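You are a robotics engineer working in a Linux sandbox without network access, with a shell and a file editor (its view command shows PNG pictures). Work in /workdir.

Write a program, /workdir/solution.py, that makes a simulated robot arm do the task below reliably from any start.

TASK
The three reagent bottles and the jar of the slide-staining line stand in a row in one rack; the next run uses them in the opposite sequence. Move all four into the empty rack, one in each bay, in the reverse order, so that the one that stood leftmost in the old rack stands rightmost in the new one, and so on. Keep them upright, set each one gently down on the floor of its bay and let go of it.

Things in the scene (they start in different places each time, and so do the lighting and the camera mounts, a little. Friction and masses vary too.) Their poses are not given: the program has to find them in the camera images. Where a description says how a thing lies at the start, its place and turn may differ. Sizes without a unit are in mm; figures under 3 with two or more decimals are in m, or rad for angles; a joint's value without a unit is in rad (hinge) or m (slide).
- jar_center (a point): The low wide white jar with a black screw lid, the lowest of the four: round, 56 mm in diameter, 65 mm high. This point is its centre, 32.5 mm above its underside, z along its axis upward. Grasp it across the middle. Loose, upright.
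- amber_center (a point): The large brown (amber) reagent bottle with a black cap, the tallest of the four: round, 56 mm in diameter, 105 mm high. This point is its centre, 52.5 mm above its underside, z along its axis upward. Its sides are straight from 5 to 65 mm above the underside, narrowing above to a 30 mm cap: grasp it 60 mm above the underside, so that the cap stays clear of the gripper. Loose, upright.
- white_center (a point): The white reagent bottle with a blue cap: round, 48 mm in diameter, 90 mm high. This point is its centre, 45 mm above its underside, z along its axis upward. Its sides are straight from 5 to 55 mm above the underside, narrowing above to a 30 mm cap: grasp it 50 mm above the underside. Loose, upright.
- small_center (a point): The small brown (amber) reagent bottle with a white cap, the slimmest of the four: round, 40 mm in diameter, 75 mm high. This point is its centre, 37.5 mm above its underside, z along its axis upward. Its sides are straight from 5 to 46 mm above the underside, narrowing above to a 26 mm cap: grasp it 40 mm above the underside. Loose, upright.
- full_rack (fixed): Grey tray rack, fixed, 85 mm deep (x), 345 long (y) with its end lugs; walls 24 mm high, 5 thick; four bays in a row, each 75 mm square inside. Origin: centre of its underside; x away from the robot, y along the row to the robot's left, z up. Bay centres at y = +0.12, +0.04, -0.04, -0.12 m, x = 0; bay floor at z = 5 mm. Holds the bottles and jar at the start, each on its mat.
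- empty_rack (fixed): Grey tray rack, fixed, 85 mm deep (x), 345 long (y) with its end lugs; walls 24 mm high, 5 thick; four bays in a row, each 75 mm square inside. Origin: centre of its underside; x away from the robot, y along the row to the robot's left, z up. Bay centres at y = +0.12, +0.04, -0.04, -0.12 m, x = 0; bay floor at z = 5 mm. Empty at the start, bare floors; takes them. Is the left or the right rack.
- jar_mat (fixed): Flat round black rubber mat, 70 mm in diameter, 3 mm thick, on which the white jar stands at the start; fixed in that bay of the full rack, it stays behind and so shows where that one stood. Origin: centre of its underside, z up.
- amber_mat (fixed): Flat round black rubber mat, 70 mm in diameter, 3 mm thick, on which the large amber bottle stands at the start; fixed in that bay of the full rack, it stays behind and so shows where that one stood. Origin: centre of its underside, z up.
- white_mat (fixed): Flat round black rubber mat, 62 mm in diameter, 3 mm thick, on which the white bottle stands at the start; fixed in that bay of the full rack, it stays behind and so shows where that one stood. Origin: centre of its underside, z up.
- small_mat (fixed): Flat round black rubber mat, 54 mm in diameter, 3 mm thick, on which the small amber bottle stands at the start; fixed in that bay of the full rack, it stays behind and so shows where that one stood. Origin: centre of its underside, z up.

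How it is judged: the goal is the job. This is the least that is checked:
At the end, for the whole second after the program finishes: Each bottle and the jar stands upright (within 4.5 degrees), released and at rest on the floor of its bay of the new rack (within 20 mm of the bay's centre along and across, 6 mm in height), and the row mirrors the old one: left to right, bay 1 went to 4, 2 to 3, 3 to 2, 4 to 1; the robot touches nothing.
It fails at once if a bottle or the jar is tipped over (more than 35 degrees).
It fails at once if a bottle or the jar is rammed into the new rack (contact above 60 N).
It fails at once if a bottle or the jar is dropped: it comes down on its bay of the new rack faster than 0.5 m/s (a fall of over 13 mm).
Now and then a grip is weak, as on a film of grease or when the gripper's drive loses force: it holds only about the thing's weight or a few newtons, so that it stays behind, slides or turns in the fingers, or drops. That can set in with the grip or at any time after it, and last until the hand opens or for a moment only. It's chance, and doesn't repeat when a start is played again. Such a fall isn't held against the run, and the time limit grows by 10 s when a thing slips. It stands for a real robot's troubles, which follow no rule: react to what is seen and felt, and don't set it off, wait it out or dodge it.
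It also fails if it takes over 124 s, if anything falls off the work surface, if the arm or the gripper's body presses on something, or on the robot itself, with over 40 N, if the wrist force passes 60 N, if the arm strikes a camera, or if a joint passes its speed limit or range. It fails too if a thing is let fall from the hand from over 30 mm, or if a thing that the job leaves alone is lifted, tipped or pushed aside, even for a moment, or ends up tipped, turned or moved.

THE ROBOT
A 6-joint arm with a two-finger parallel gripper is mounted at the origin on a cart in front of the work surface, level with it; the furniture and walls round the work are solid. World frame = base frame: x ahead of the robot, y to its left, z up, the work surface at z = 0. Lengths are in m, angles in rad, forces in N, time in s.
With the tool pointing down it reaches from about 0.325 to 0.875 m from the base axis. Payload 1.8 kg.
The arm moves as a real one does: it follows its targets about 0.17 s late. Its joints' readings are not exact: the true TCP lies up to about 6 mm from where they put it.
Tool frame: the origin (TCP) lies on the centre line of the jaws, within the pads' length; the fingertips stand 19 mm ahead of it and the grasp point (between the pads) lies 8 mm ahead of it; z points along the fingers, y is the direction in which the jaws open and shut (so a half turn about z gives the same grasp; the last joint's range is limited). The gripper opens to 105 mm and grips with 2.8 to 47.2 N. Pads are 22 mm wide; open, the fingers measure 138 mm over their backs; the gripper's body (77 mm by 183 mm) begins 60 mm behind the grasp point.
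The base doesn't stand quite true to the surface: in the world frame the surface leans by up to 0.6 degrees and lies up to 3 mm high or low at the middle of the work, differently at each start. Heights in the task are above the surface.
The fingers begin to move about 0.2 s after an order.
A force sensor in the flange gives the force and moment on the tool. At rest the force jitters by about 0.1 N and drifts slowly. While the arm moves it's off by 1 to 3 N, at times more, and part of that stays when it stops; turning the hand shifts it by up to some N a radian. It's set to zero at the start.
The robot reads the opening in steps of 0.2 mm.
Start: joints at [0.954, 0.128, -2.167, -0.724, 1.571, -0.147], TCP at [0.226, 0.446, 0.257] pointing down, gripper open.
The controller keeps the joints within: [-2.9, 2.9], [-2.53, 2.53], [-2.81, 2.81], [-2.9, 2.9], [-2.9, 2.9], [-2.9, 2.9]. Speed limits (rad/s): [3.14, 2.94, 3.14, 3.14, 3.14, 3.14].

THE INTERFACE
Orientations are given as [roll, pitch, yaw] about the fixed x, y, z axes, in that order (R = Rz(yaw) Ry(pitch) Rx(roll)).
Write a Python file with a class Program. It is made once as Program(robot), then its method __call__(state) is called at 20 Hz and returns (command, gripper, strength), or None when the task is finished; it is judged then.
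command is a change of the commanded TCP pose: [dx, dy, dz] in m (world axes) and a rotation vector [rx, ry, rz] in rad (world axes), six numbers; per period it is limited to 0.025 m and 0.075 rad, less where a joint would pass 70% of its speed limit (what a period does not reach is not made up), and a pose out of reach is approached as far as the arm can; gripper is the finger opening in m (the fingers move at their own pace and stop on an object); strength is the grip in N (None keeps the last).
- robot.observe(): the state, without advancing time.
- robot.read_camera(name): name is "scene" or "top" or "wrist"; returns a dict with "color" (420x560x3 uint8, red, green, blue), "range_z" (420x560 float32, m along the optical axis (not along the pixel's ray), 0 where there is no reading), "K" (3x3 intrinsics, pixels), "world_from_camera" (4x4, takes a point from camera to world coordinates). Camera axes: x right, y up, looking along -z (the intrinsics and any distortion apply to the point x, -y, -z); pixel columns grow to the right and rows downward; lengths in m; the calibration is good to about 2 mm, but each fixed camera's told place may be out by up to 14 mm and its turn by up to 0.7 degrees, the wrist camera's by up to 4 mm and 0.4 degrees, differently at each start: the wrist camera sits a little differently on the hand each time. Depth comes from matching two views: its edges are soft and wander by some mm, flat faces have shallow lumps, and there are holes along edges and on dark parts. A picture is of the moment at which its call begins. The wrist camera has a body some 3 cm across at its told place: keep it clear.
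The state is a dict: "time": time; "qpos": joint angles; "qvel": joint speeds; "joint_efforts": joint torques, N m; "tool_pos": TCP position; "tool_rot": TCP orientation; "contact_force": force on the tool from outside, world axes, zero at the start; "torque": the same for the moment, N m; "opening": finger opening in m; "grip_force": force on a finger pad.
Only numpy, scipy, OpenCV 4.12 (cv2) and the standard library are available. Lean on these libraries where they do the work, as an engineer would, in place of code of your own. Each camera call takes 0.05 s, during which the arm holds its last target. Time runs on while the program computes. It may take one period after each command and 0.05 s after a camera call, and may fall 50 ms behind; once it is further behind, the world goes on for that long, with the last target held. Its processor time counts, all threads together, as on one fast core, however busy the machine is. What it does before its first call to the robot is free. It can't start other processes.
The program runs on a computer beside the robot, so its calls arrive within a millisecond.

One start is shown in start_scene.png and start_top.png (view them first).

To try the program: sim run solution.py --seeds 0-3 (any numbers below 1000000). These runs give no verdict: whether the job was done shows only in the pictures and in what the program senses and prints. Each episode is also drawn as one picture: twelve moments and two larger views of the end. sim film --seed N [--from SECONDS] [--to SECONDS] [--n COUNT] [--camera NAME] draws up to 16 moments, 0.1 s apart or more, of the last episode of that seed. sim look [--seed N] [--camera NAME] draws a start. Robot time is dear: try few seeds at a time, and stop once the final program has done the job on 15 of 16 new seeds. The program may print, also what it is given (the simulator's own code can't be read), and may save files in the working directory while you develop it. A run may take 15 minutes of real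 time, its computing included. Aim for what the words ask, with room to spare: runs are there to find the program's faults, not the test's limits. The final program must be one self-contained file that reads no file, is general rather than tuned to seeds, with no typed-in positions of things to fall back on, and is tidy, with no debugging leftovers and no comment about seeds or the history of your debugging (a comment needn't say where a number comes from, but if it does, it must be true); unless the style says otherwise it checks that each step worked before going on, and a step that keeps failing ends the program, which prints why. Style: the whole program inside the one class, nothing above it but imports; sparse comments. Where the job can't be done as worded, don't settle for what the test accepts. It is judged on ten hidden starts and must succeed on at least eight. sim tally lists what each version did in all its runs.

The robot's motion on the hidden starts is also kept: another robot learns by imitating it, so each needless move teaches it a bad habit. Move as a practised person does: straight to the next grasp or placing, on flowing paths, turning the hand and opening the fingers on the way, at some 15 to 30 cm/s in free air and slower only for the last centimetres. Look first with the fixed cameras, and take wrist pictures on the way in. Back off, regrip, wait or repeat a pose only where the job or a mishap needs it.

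```bash
cd /workdir; ls -la; sim --help; nproc; python3 -V
```

View /workdir/start_scene.png

View /workdir/start_top.png

```text
total 772
drwxr-xr-x  3 agent agent   4096 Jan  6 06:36 .
drwxr-xr-x 23 root  root    4096 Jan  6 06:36 ..
drwxr-xr-x  2 agent agent   4096 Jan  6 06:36 pics
-rw-r--r--  1 agent agent 431059 Jan  1  1970 start_scene.png
-rw-r--r--  1 agent agent 343568 Jan  1  1970 start_top.png
usage: sim [-h] {run,look,film,tally} ...

positional arguments:
  {run,look,film,tally}

options:
  -h, --help            show this help message and exit
4
Python 3.13.15
```

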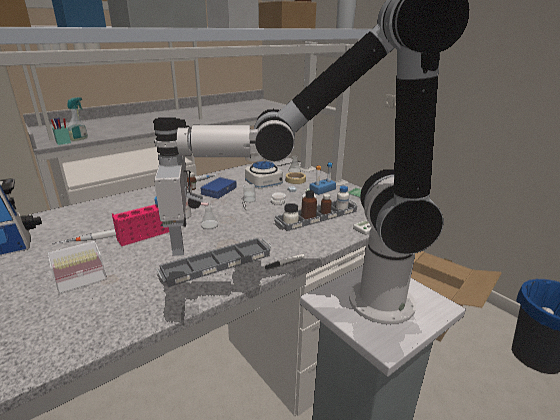

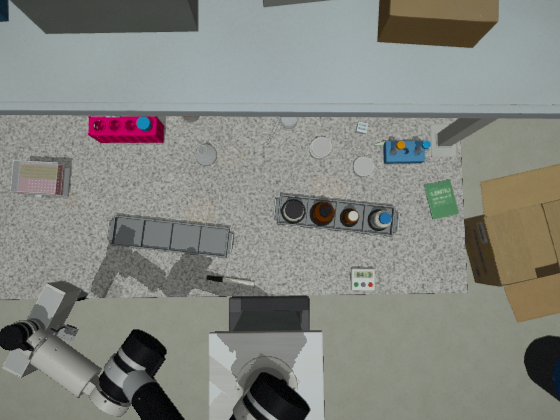

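```bash
cd /workdir; for c in run look film tally; do sim $c --help; done; ls pics; sim look --seed 1; sim look --seed 2 --camera top;  sim look --seed 3 --camera wrist; python3 -c "import matplotlib; print('mpl')"; pip list 2>/dev/null
```

```text
usage: sim run [-h] [--seeds SEEDS] [--film] program

positional arguments:
  program

options:
  -h, --help     show this help message and exit
  --seeds SEEDS
  --film
usage: sim look [-h] [--seed SEED] [--camera CAMERA]

options:
  -h, --help       show this help message and exit
  --seed SEED
  --camera CAMERA
usage: sim film [-h] [--seed SEED] [--from START] [--to STOP] [--n N]
                [--camera CAMERA]

options:
  -h, --help       show this help message and exit
  --seed SEED
  --from START
  --to STOP
  --n N
  --camera CAMERA
usage: sim tally [-h] [program]

positional arguments:
  program

options:
  -h, --help  show this help message and exit
picture: /workdir/pics/look_1.png
picture: /workdir/pics/look_2.png
picture: /workdir/pics/look_3.png
Traceback (most recent call last):
  File "<string>", line 1, in <module>
    import matplotlib; print('mpl')
    ^^^^^^^^^^^^^^^^^
ModuleNotFoundError: No module named 'matplotlib'
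```

```bash
cd /workdir; mkdir -p data; cat > grab.py <<'E'
import numpy as np, pickle, os, time
class Program:
    def __init__(s, robot):
        s.r=robot
    def __call__(s, st):
        d={c:s.r.read_camera(c) for c in ("scene","top","wrist")}
        d['top2']=s.r.read_camera('top')
        d['st']=st
        n=int(time.time()*1000)
        pickle.dump(d,open(f'data/g{n}.pkl','wb'))
        print(n, st)
        for c in ("scene","top","wrist"): print(c,d[c]['K'].round(1).tolist(), d[c]['world_from_camera'].round(4).tolist())
        return None
E
time sim run grab.py --seeds 0-7; ls data pics
```

View /workdir/pics/look_1.png

View /workdir/pics/look_3.png

```text
seed 0: ran (1.5 s)
  peaks (forces smoothed over 0.04 s; joint_speed as a share of its limit): {'wrist_N': 0.01, 'joint_speed': 0.0}
  printed:
    1799217408362 {'time': 0.0, 'qpos': array([ 0.9542864 ,  0.12879642, -2.16786566, -0.72373615,  1.57080366,
           -0.14673901]), 'qvel': array([ 1.84580024e-03, -1.04428169e-03, -3.65921291e-03, -1.96736369e-03,
           -3.28665403e-03,  1.67476912e-06]), 'joint_efforts': array([ 6.11331136e-03, -2.53589024e+01,  1.92578221e+01, -3.33723059e+00,
           -1.59040616e-02,  1.97654014e-02]), 'tool_pos': array([0.22604294, 0.44540667, 0.2565986 ]), 'tool_rot': array([-3.14127402e+00,  2.10564482e-03,  1.10102574e+00]), 'contact_force': array([0., 0., 0.]), 'torque': array([-6.93017145e-05, -9.75097264e-04,  5.89846476e-04]), 'grip_force': 0.0, 'opening': 0.105324}
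    scene [[375.9, 0.0, 276.5], [0.0, 375.9, 211.9], [0.0, 0.0, 1.0]] [[-0.6556, 0.3226, -0.6828, -0.4385], [-0.7545, -0.3163, 0.5751, 0.7027], [-0.0304, 0.8921, 0.4507, 0.6441], [0.0, 0.0, 0.0, 1.0]]
    top [[486.4, 0.0, 273.3], [0.0, 486.4, 207.7], [0.0, 0.0, 1.0]] [[-0.003, 0.997, -0.0769, 0.3853], [-1.0, -0.0034, -0.0043, -0.0092], [-0.0046, 0.0768, 0.997, 1.3832], [0.0, 0.0, 0.0, 1.0]]
    wrist [[370.1, 0.0, 278.5], [0.0, 370.1, 210.8], [0.0, 0.0, 1.0]] [[0.8918, 0.4364, 0.1192, 0.2444], [-0.4524, 0.8603, 0.2349, 0.5166], [-0.0, -0.2635, 0.9647, 0.3917], [0.0, 0.0, 0.0, 1.0]]
seed 1: ran (1.5 s)
  peaks (forces smoothed over 0.04 s; joint_speed as a share of its limit): {'wrist_N': 0.01, 'joint_speed': 0.0}
  printed:
    1799217407483 {'time': 0.0, 'qpos': array([ 0.95430831,  0.12880433, -2.16789711, -0.72375395,  1.57081026,
           -0.14669125]), 'qvel': array([-0.00059862,  0.00093967, -0.00401045, -0.00018151,  0.00393396,
            0.0030893 ]), 'joint_efforts': array([ -0.0939715 , -16.41582934,  19.40644882,  -3.33755036,
             0.03582791,   0.04598822]), 'tool_pos': array([0.22602659, 0.44540457, 0.25658436]), 'tool_rot': array([-3.14126444e+00,  2.12602916e-03,  1.10099990e+00]), 'contact_force': array([0., 0., 0.]), 'torque': array([0.01130193, 0.00753419, 0.00425869]), 'grip_force': 0.0, 'opening': 0.105324}
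    scene [[375.9, 0.0, 276.5], [0.0, 375.9, 211.9], [0.0, 0.0, 1.0]] [[-0.626, 0.3486, -0.6975, -0.4137], [-0.7798, -0.2829, 0.5585, 0.7273], [-0.0027, 0.8935, 0.449, 0.639], [0.0, 0.0, 0.0, 1.0]]
    top [[486.4, 0.0, 273.3], [0.0, 486.4, 207.7], [0.0, 0.0, 1.0]] [[-0.019, 0.9988, -0.0449, 0.3863], [-0.9998, -0.0189, 0.0018, -0.0085], [0.001, 0.0449, 0.999, 1.3702], [0.0, 0.0, 0.0, 1.0]]
    wrist [[370.1, 0.0, 278.5], [0.0, 370.1, 210.8], [0.0, 0.0, 1.0]] [[0.8918, 0.4364, 0.1192, 0.2444], [-0.4524, 0.8603, 0.2349, 0.5166], [-0.0, -0.2635, 0.9647, 0.3917], [0.0, 0.0, 0.0, 1.0]]
seed 2: ran (1.5 s)
  peaks (forces smoothed over 0.04 s; joint_speed as a share of its limit): {'wrist_N': 0.01, 'joint_speed': 0.0}
  printed:
    1799217407727 {'time': 0.0, 'qpos': array([ 0.95432759,  0.12881564, -2.16787774, -0.72373814,  1.57078899,
           -0.14667676]), 'qvel': array([-0.00109008, -0.00157298,  0.00310514,  0.00180963,  0.00222881,
           -0.00263706]), 'joint_efforts': array([ 3.33777918e-02, -2.55392557e+01,  1.26897302e+01, -3.33682116e+00,
           -1.09685403e-02, -3.55163424e-02]), 'tool_pos': array([0.22602409, 0.44541026, 0.25658415]), 'tool_rot': array([-3.14128438e+00,  2.13680648e-03,  1.10100469e+00]), 'contact_force': array([0., 0., 0.]), 'torque': array([-0.0001735 ,  0.00164192,  0.00123816]), 'grip_force': 0.0, 'opening': 0.105324}
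    scene [[375.9, 0.0, 276.5], [0.0, 375.9, 211.9], [0.0, 0.0, 1.0]] [[-0.6335, 0.3449, -0.6926, -0.447], [-0.7737, -0.2935, 0.5615, 0.708], [-0.0097, 0.8916, 0.4528, 0.6407], [0.0, 0.0, 0.0, 1.0]]
    top [[486.4, 0.0, 273.3], [0.0, 486.4, 207.7], [0.0, 0.0, 1.0]] [[-0.0306, 0.9963, -0.08, 0.3657], [-0.9994, -0.0317, -0.0117, -0.0303], [-0.0142, 0.0796, 0.9967, 1.4066], [0.0, 0.0, 0.0, 1.0]]
    wrist [[370.1, 0.0, 278.5], [0.0, 370.1, 210.8], [0.0, 0.0, 1.0]] [[0.8918, 0.4364, 0.1192, 0.2444], [-0.4524, 0.8603, 0.2349, 0.5166], [-0.0, -0.2635, 0.9647, 0.3917], [0.0, 0.0, 0.0, 1.0]]
seed 3: ran (1.5 s)
  peaks (forces smoothed over 0.04 s; joint_speed as a share of its limit): {'wrist_N': 0.01, 'joint_speed': 0.0}
  printed:
    1799217407575 {'time': 0.0, 'qpos': array([ 0.95430434,  0.12881373, -2.16789477, -0.72373982,  1.57082822,
           -0.14670102]), 'qvel': array([-0.00176295,  0.00191531,  0.0004149 ,  0.00208699, -0.00058817,
           -0.00171051]), 'joint_efforts': array([ 1.51479827e-01, -1.68128270e+01,  1.91977859e+01, -3.27981315e+00,
            2.03601965e-02, -6.89132475e-03]), 'tool_pos': array([0.2260243 , 0.44540407, 0.25657788]), 'tool_rot': array([-3.14124356e+00,  2.14435244e-03,  1.10100571e+00]), 'contact_force': array([0., 0., 0.]), 'torque': array([-0.00889738,  0.00139358,  0.0067827 ]), 'grip_force': 0.0, 'opening': 0.105324}
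    scene [[375.9, 0.0, 276.5], [0.0, 375.9, 211.9], [0.0, 0.0, 1.0]] [[-0.6183, 0.348, -0.7047, -0.44], [-0.7858, -0.2575, 0.5623, 0.7241], [0.0142, 0.9014, 0.4327, 0.6334], [0.0, 0.0, 0.0, 1.0]]
    top [[486.4, 0.0, 273.3], [0.0, 486.4, 207.7], [0.0, 0.0, 1.0]] [[-0.0122, 0.9974, -0.0706, 0.3686], [-0.9999, -0.0123, -0.0009, -0.0245], [-0.0018, 0.0706, 0.9975, 1.3973], [0.0, 0.0, 0.0, 1.0]]
    wrist [[370.1, 0.0, 278.5], [0.0, 370.1, 210.8], [0.0, 0.0, 1.0]] [[0.8918, 0.4364, 0.1192, 0.2444], [-0.4524, 0.8603, 0.2349, 0.5166], [-0.0, -0.2635, 0.9647, 0.3917], [0.0, 0.0, 0.0, 1.0]]
seed 4: ran (1.5 s)
  peaks (forces smoothed over 0.04 s; joint_speed as a share of its limit): {'wrist_N': 0.01, 'joint_speed': 0.0}
  printed:
    1799217413145 {'time': 0.0, 'qpos': array([ 0.95431102,  0.1288054 , -2.16789033, -0.72372514,  1.57081238,
           -0.14670198]), 'qvel': array([-0.00022278,  0.00097608, -0.00153168, -0.00190591, -0.00176279,
            0.00124811]), 'joint_efforts': array([ -0.0664687 , -25.20828355,  19.36413522,  -3.32654487,
            -0.0558839 ,  -0.02704565]), 'tool_pos': array([0.22602335, 0.44540303, 0.25658098]), 'tool_rot': array([-3.14125895e+00,  2.14856852e-03,  1.10101333e+00]), 'contact_force': array([0., 0., 0.]), 'torque': array([ 0.00157833, -0.002952  ,  0.01381389]), 'grip_force': 0.0, 'opening': 0.105324}
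    scene [[375.9, 0.0, 276.5], [0.0, 375.9, 211.9], [0.0, 0.0, 1.0]] [[-0.6342, 0.3633, -0.6826, -0.4242], [-0.7731, -0.2809, 0.5687, 0.7355], [0.0148, 0.8883, 0.459, 0.6679], [0.0, 0.0, 0.0, 1.0]]
    top [[486.4, 0.0, 273.3], [0.0, 486.4, 207.7], [0.0, 0.0, 1.0]] [[-0.0381, 0.9966, -0.0734, 0.3868], [-0.9993, -0.0375, 0.0096, -0.0098], [0.0068, 0.0737, 0.9973, 1.3662], [0.0, 0.0, 0.0, 1.0]]
    wrist [[370.1, 0.0, 278.5], [0.0, 370.1, 210.8], [0.0, 0.0, 1.0]] [[0.8918, 0.4364, 0.1192, 0.2444], [-0.4524, 0.8603, 0.2349, 0.5166], [-0.0, -0.2635, 0.9647, 0.3917], [0.0, 0.0, 0.0, 1.0]]
seed 5: ran (1.5 s)
  peaks (forces smoothed over 0.04 s; joint_speed as a share of its limit): {'wrist_N': 0.01, 'joint_speed': 0.0}
  printed:
    1799217413032 {'time': 0.0, 'qpos': array([ 0.95431319,  0.12879685, -2.16788734, -0.72376726,  1.57081686,
           -0.14672452]), 'qvel': array([ 9.61591937e-04,  3.96677718e-03, -2.06197984e-03, -3.30034379e-03,
            1.07338090e-03, -3.75495557e-05]), 'joint_efforts': array([-1.16724569e-02, -2.56747468e+01,  1.26267543e+01, -3.29378946e+00,
           -7.03519851e-02,  2.30518064e-02]), 'tool_pos': array([0.22602728, 0.44541197, 0.25659509]), 'tool_rot': array([-3.14126231e+00,  2.09481593e-03,  1.10103804e+00]), 'contact_force': array([0., 0., 0.]), 'torque': array([-0.01329436, -0.00467577, -0.00113419]), 'grip_force': 0.0, 'opening': 0.105324}
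    scene [[375.9, 0.0, 276.5], [0.0, 375.9, 211.9], [0.0, 0.0, 1.0]] [[-0.6268, 0.3227, -0.7092, -0.4278], [-0.7791, -0.2753, 0.5632, 0.7335], [-0.0135, 0.9056, 0.4239, 0.6409], [0.0, 0.0, 0.0, 1.0]]
    top [[486.4, 0.0, 273.3], [0.0, 486.4, 207.7], [0.0, 0.0, 1.0]] [[-0.0252, 0.9959, -0.0868, 0.3559], [-0.9997, -0.0257, -0.0041, -0.0254], [-0.0064, 0.0866, 0.9962, 1.3942], [0.0, 0.0, 0.0, 1.0]]
    wrist [[370.1, 0.0, 278.5], [0.0, 370.1, 210.8], [0.0, 0.0, 1.0]] [[0.8918, 0.4364, 0.1192, 0.2444], [-0.4524, 0.8603, 0.2349, 0.5166], [-0.0, -0.2635, 0.9647, 0.3917], [0.0, 0.0, 0.0, 1.0]]
seed 6: ran (1.5 s)
  peaks (forces smoothed over 0.04 s; joint_speed as a share of its limit): {'wrist_N': 0.01, 'joint_speed': 0.0}
  printed:
    1799217413157 {'time': 0.0, 'qpos': array([ 0.95428843,  0.1287855 , -2.16789432, -0.72374751,  1.57078488,
           -0.14668011]), 'qvel': array([-0.00195784,  0.00312088, -0.0001785 , -0.0012584 , -0.00115482,
            0.00125449]), 'joint_efforts': array([-1.19203793e-01, -2.52819991e+01,  1.93443030e+01, -3.27801666e+00,
            3.26868004e-02,  2.20910811e-02]), 'tool_pos': array([0.22603968, 0.44539739, 0.25659359]), 'tool_rot': array([-3.14129179e+00,  2.11471994e-03,  1.10096887e+00]), 'contact_force': array([0., 0., 0.]), 'torque': array([ 0.00164433, -0.0088968 ,  0.00613467]), 'grip_force': 0.0, 'opening': 0.105324}
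    scene [[375.9, 0.0, 276.5], [0.0, 375.9, 211.9], [0.0, 0.0, 1.0]] [[-0.6413, 0.3296, -0.6929, -0.4143], [-0.767, -0.2991, 0.5676, 0.7397], [-0.0201, 0.8955, 0.4446, 0.6715], [0.0, 0.0, 0.0, 1.0]]
    top [[486.4, 0.0, 273.3], [0.0, 486.4, 207.7], [0.0, 0.0, 1.0]] [[0.027, 0.9973, -0.0678, 0.3699], [-0.9996, 0.0269, -0.0024, -0.0326], [-0.0006, 0.0679, 0.9977, 1.4048], [0.0, 0.0, 0.0, 1.0]]
    wrist [[370.1, 0.0, 278.5], [0.0, 370.1, 210.8], [0.0, 0.0, 1.0]] [[0.8918, 0.4364, 0.1192, 0.2444], [-0.4524, 0.8603, 0.2349, 0.5166], [-0.0, -0.2635, 0.9647, 0.3917], [0.0, 0.0, 0.0, 1.0]]
seed 7: ran (1.5 s)
  peaks (forces smoothed over 0.04 s; joint_speed as a share of its limit): {'wrist_N': 0.01, 'joint_speed': 0.0}
  printed:
    1799217414146 {'time': 0.0, 'qpos': array([ 0.9542888 ,  0.12881867, -2.16789016, -0.72377428,  1.57081165,
           -0.14671864]), 'qvel': array([-0.00135762,  0.00019026,  0.00020555,  0.00049283,  0.00292372,
           -0.00220119]), 'joint_efforts': array([  0.06829845, -25.611432  ,  19.14939302,  -3.22122024,
            -0.04732751,  -0.06858858]), 'tool_pos': array([0.22603886, 0.44540569, 0.25658449]), 'tool_rot': array([-3.14126490e+00,  2.11301090e-03,  1.10100777e+00]), 'contact_force': array([0., 0., 0.]), 'torque': array([ 0.01048421, -0.00365435, -0.00968011]), 'grip_force': 0.0, 'opening': 0.105324}
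    scene [[375.9, 0.0, 276.5], [0.0, 375.9, 211.9], [0.0, 0.0, 1.0]] [[-0.6354, 0.3133, -0.7058, -0.4577], [-0.7719, -0.2825, 0.5695, 0.7144], [-0.021, 0.9067, 0.4214, 0.6321], [0.0, 0.0, 0.0, 1.0]]
    top [[486.4, 0.0, 273.3], [0.0, 486.4, 207.7], [0.0, 0.0, 1.0]] [[-0.0124, 0.9974, -0.0712, 0.3678], [-0.9998, -0.0111, 0.0191, -0.0156], [0.0182, 0.0714, 0.9973, 1.3694], [0.0, 0.0, 0.0, 1.0]]
    wrist [[370.1, 0.0, 278.5], [0.0, 370.1, 210.8], [0.0, 0.0, 1.0]] [[0.8918, 0.4364, 0.1192, 0.2444], [-0.4524, 0.8603, 0.2349, 0.5166], [-0.0, -0.2635, 0.9647, 0.3917], [0.0, 0.0, 0.0, 1.0]]
8 run
data:
g1799217407483.pkl
g1799217407575.pkl
g1799217407727.pkl
g1799217408362.pkl
g1799217413032.pkl
g1799217413145.pkl
g1799217413157.pkl
g1799217414146.pkl

pics:
look_1.png
look_2.png
look_3.png

real	0m11.078s
user	0m0.024s
sys	0m0.004s
```

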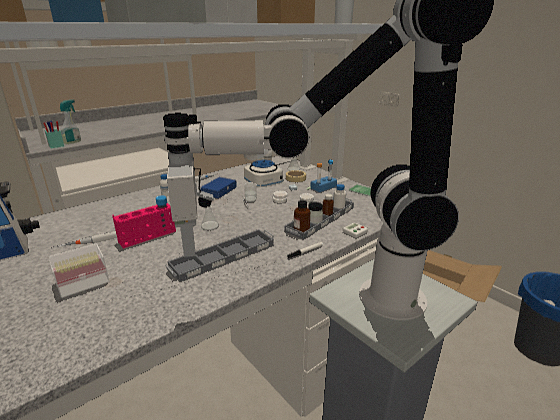

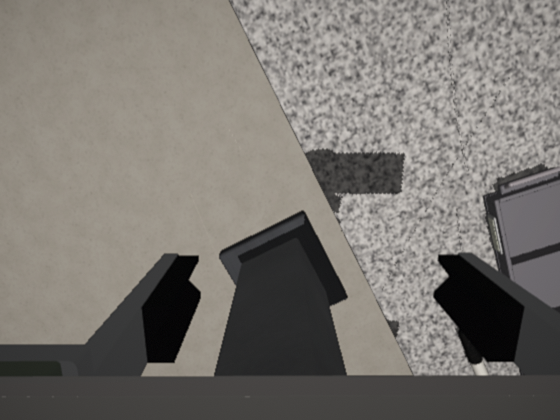

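```bash
cd /workdir; cat > v1.py <<'E'
import numpy as np, pickle, glob, cv2
def cloud(c):
    K=c['K'];z=c['range_z'];v,u=np.indices(z.shape)
    p=np.stack([(u-K[0,2])/K[0,0]*z,-(v-K[1,2])/K[1,1]*z,-z],-1)
    T=c['world_from_camera'];return p@T[:3,:3].T+T[:3,3]
if __name__=='__main__':
  rows=[]
  for f in sorted(glob.glob('data/g*.pkl')):
    d=pickle.load(open(f,'rb'));c=d['top'];P=cloud(c)
    h=cv2.applyColorMap(np.clip((P[...,2]+.02)/.14*255,0,255).astype(np.uint8),cv2.COLORMAP_TURBO);h[c['range_z']==0]=0
    rows.append(np.hstack([c['color'][100:320,40:500,::-1],h[100:320,40:500]]))
  cv2.imwrite('a.png',cv2.resize(np.vstack(rows[:4]),None,fx=2,fy=2,interpolation=cv2.INTER_NEAREST))
  cv2.imwrite('b.png',cv2.resize(np.vstack(rows[4:]),None,fx=2,fy=2,interpolation=cv2.INTER_NEAREST))
E
python3 v1.py
```

View /workdir/a.png

View /workdir/b.png

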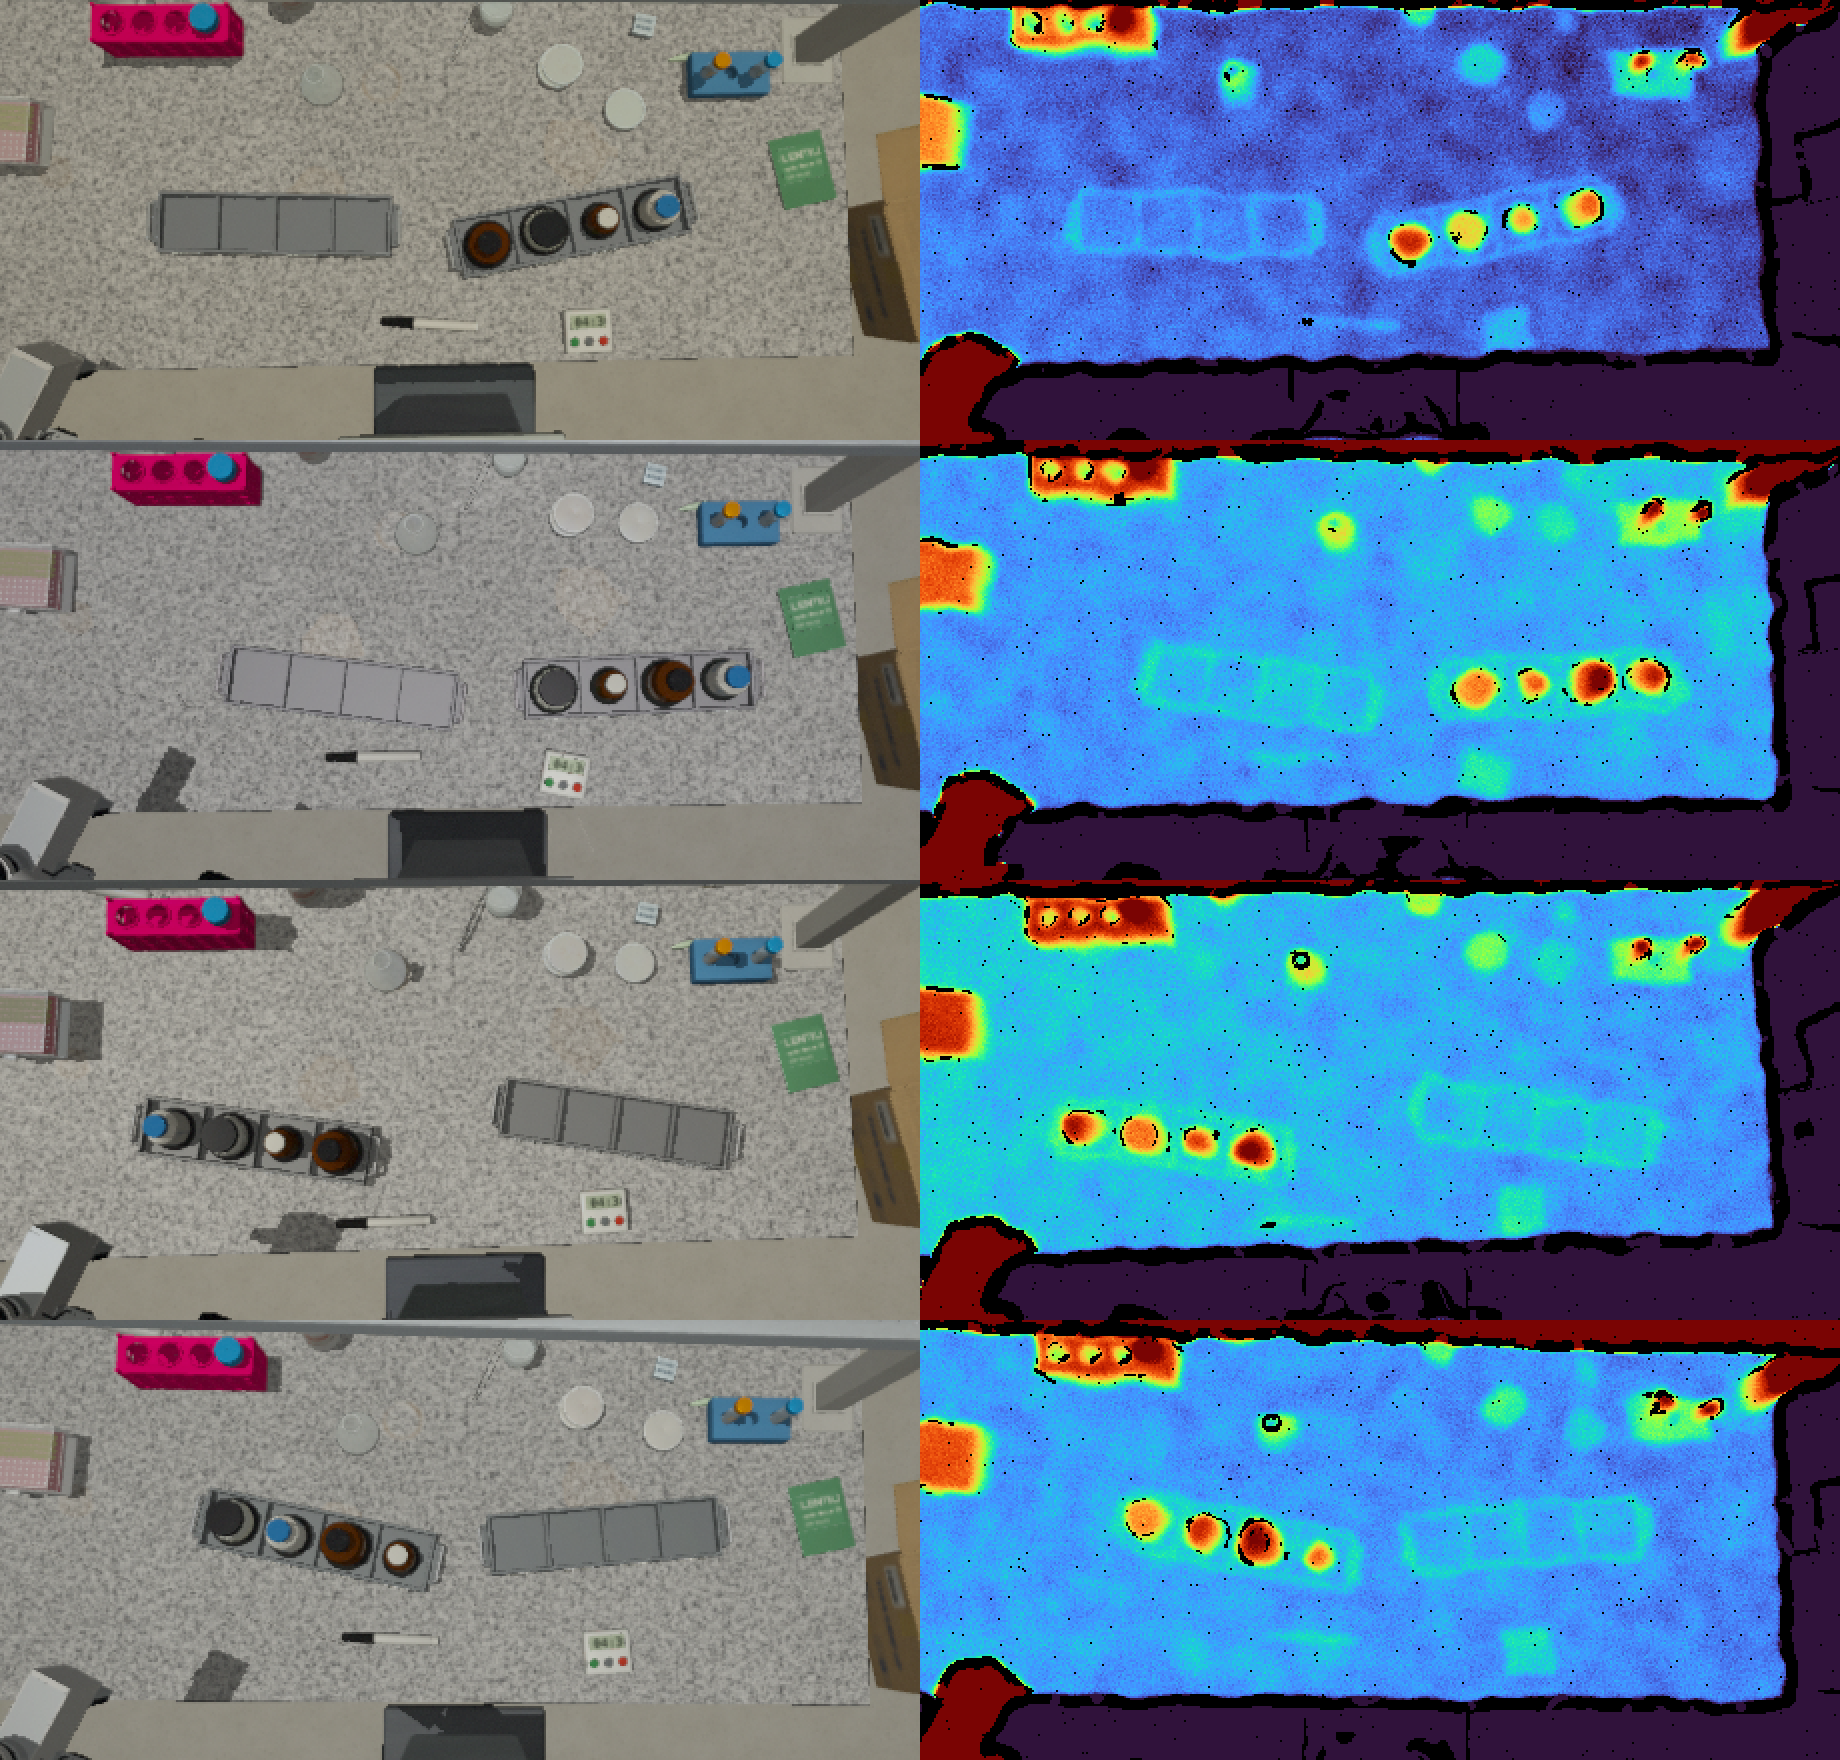

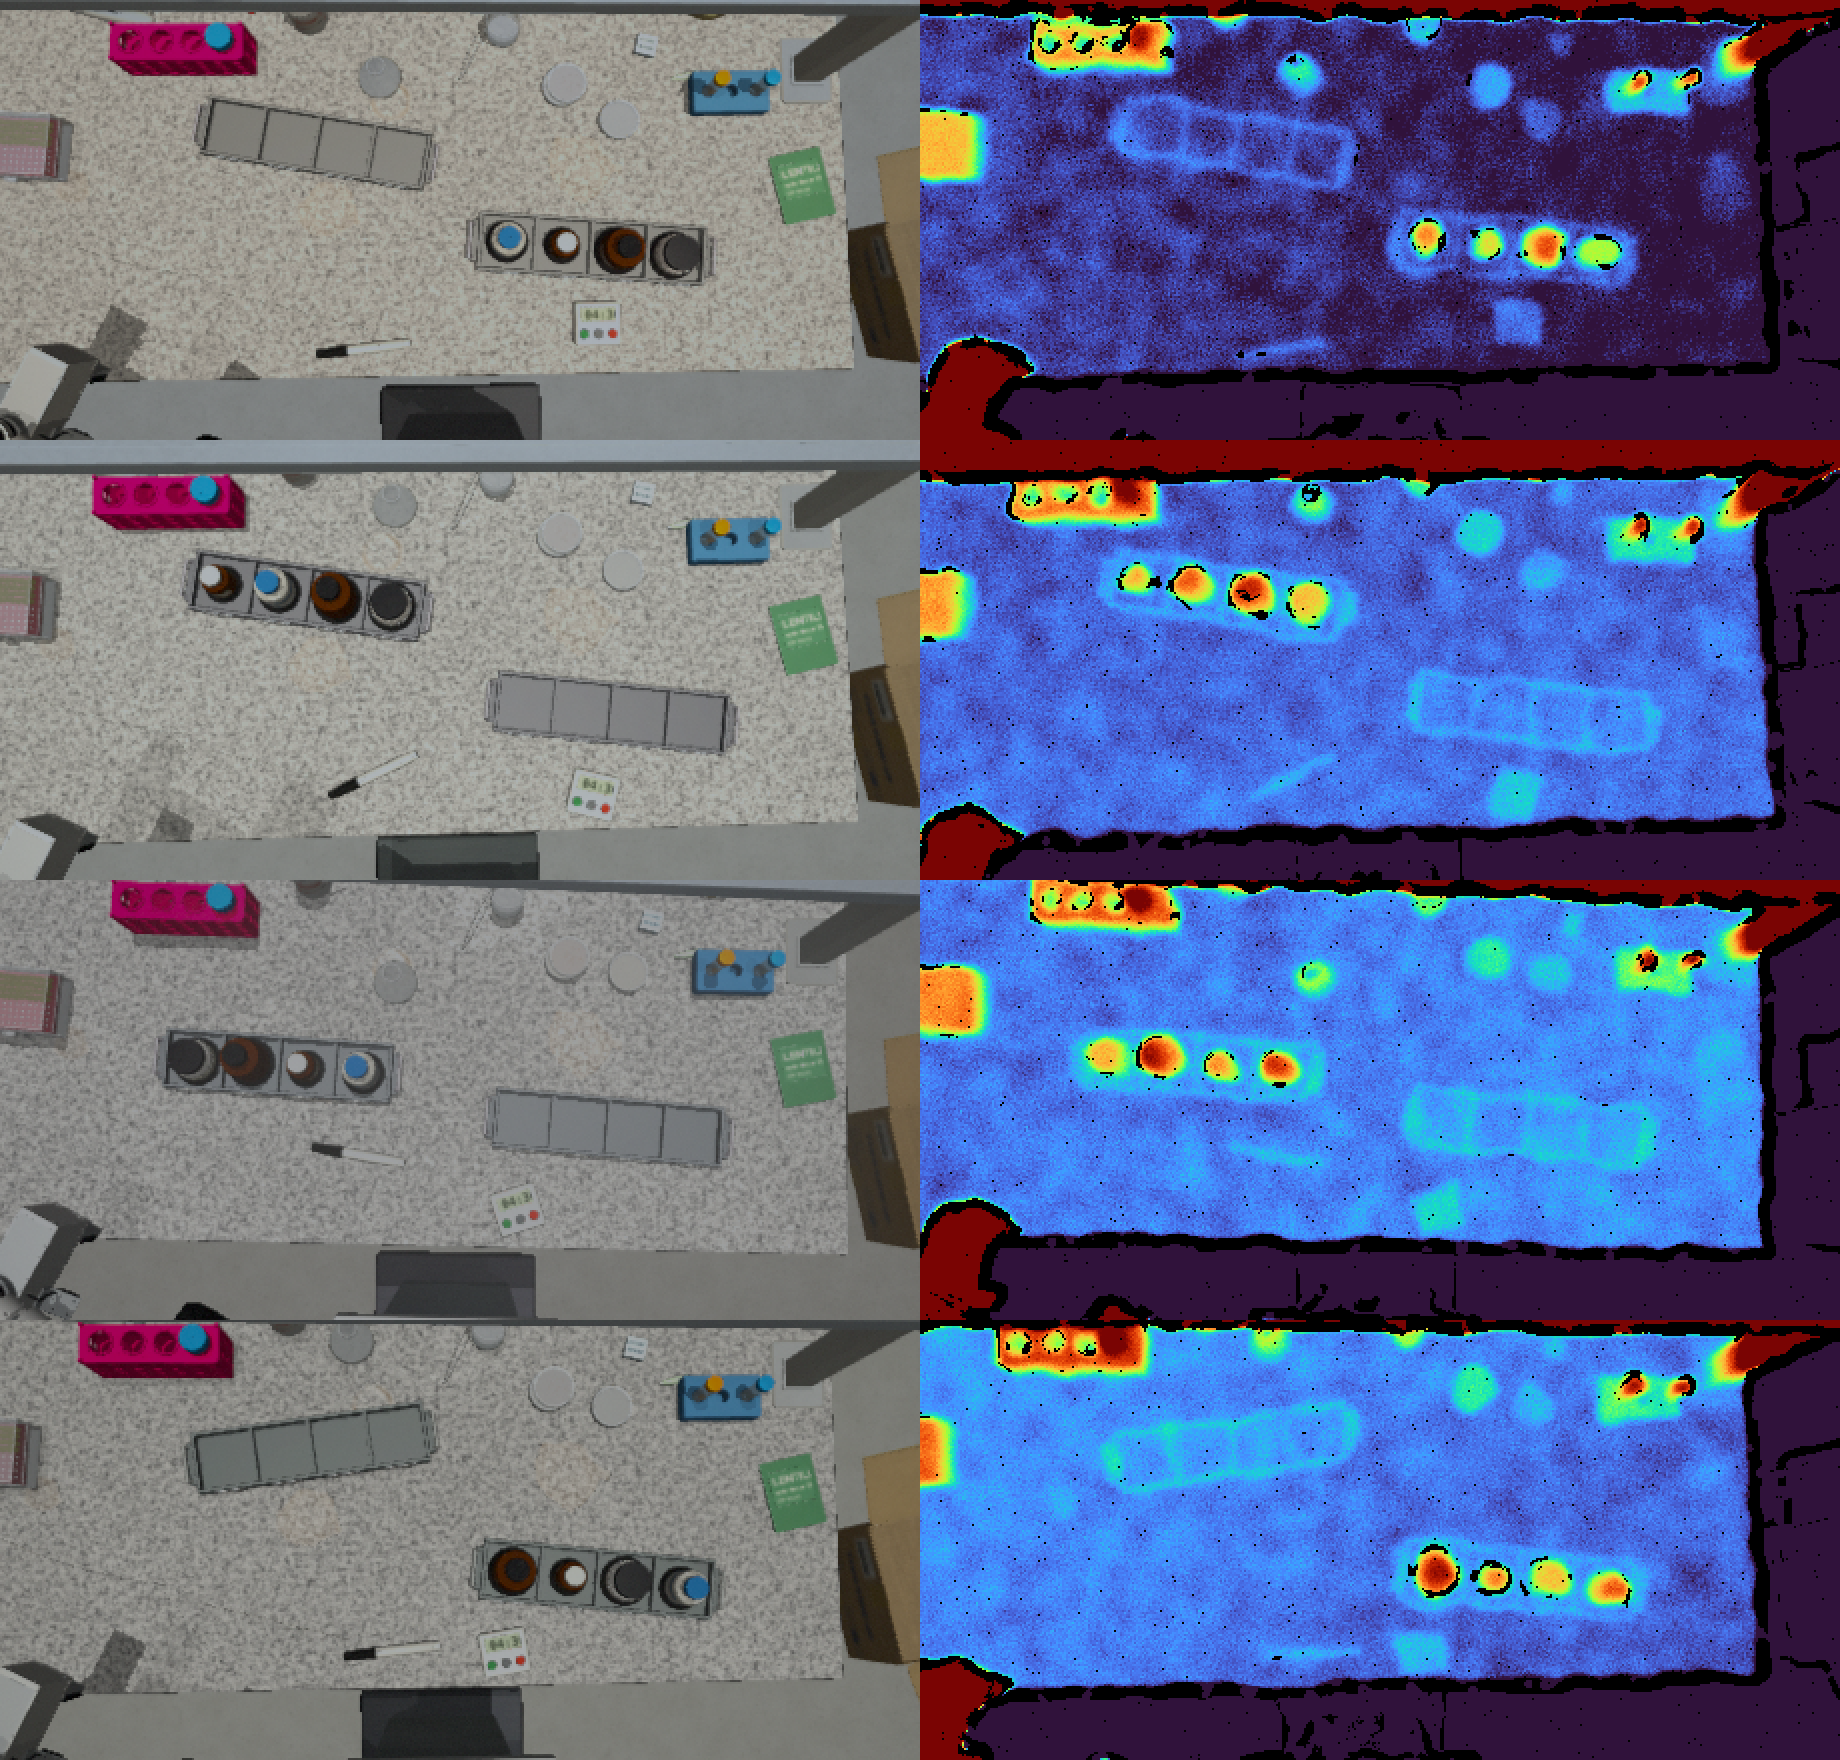

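```bash
cd /workdir; cat > v2.py <<'E'
from v1 import *
import time
from scipy import ndimage
def plane(P):
    q=P[(abs(P[:,2])<.04)]
    keep=np.ones(len(q),bool)
    A=np.c_[q[:,:2],np.ones(len(q))]
    for tol in (.015,.008,.005,.004):
        c=np.linalg.lstsq(A[keep],q[keep,2],rcond=None)[0]; keep=abs(A@c-q[:,2])<tol
    return c
for f in sorted(glob.glob('data/g*.pkl')):
    d=pickle.load(open(f,'rb'));c=d['top'];P=cloud(c)[c['range_z']>0]
    w=P[(P[:,0]>.3)&(P[:,0]<.85)&(abs(P[:,1])<.55)]
    print(plane(w[::5]).round(4))
    s=P[(P[:,2]>.2)&(P[:,0]>.5)&(abs(P[:,1])<.3)]
    print(' shelf x',np.percentile(s[:,0],[.1,1]).round(3),'z',np.percentile(s[s[:,0]<.8,2],[1,50,99]).round(3))
    c=d['scene'];P=cloud(c)[c['range_z']>0]
    s=P[(P[:,2]>.2)&(P[:,0]>.55)&(P[:,0]<.8)&(abs(P[:,1])<.3)]
    print(' scene',np.percentile(s[:,0],[1,10]).round(3),np.percentile(s[:,2],[1,10,50,99]).round(3))
    a,b=d['top']['range_z'],d['top2']['range_z'];m=(a>0)&(b>0);print(np.median(abs(a-b)[m]))
E
python3 v2.py
```

```text
[-0.013   0.0077  0.0023]
 shelf x [0.585 0.588] z [0.609 0.637 0.709]
 scene [0.595 0.601] [0.56  0.573 0.648 0.708]
0.003001839
[ 0.0037 -0.0066  0.009 ]
 shelf x [0.583 0.586] z [0.625 0.653 0.743]
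 scene [0.586 0.594] [0.572 0.586 0.663 0.73 ]
0.0030248165
[0.0032 0.0094 0.0116]
 shelf x [0.596 0.599] z [0.635 0.656 0.736]
 scene [0.586 0.593] [0.558 0.571 0.647 0.704]
0.0030639768
[-0.0037  0.0054  0.0098]
 shelf x [0.594 0.597] z [0.628 0.651 0.739]
 scene [0.573 0.583] [0.567 0.581 0.657 0.712]
0.0029167533
[-0.0008  0.0092 -0.0154]
 shelf x [0.586 0.592] z [0.611 0.631 0.719]
 scene [0.602 0.609] [0.573 0.586 0.674 0.747]
0.0031040907
[-0.011  -0.0025  0.0032]
 shelf x [0.581 0.585] z [0.616 0.637 0.729]
 scene [0.594 0.601] [0.574 0.586 0.66  0.72 ]
0.0028440952
[-0.0037 -0.0063  0.0054]
 shelf x [0.592 0.594] z [0.628 0.648 0.739]
 scene [0.599 0.607] [0.583 0.596 0.678 0.745]
0.0031030178
[ 0.0146  0.0087 -0.0061]
 shelf x [0.584 0.586] z [0.623 0.648 0.722]
 scene [0.576 0.585] [0.564 0.578 0.667 0.744]
0.0029951632
```

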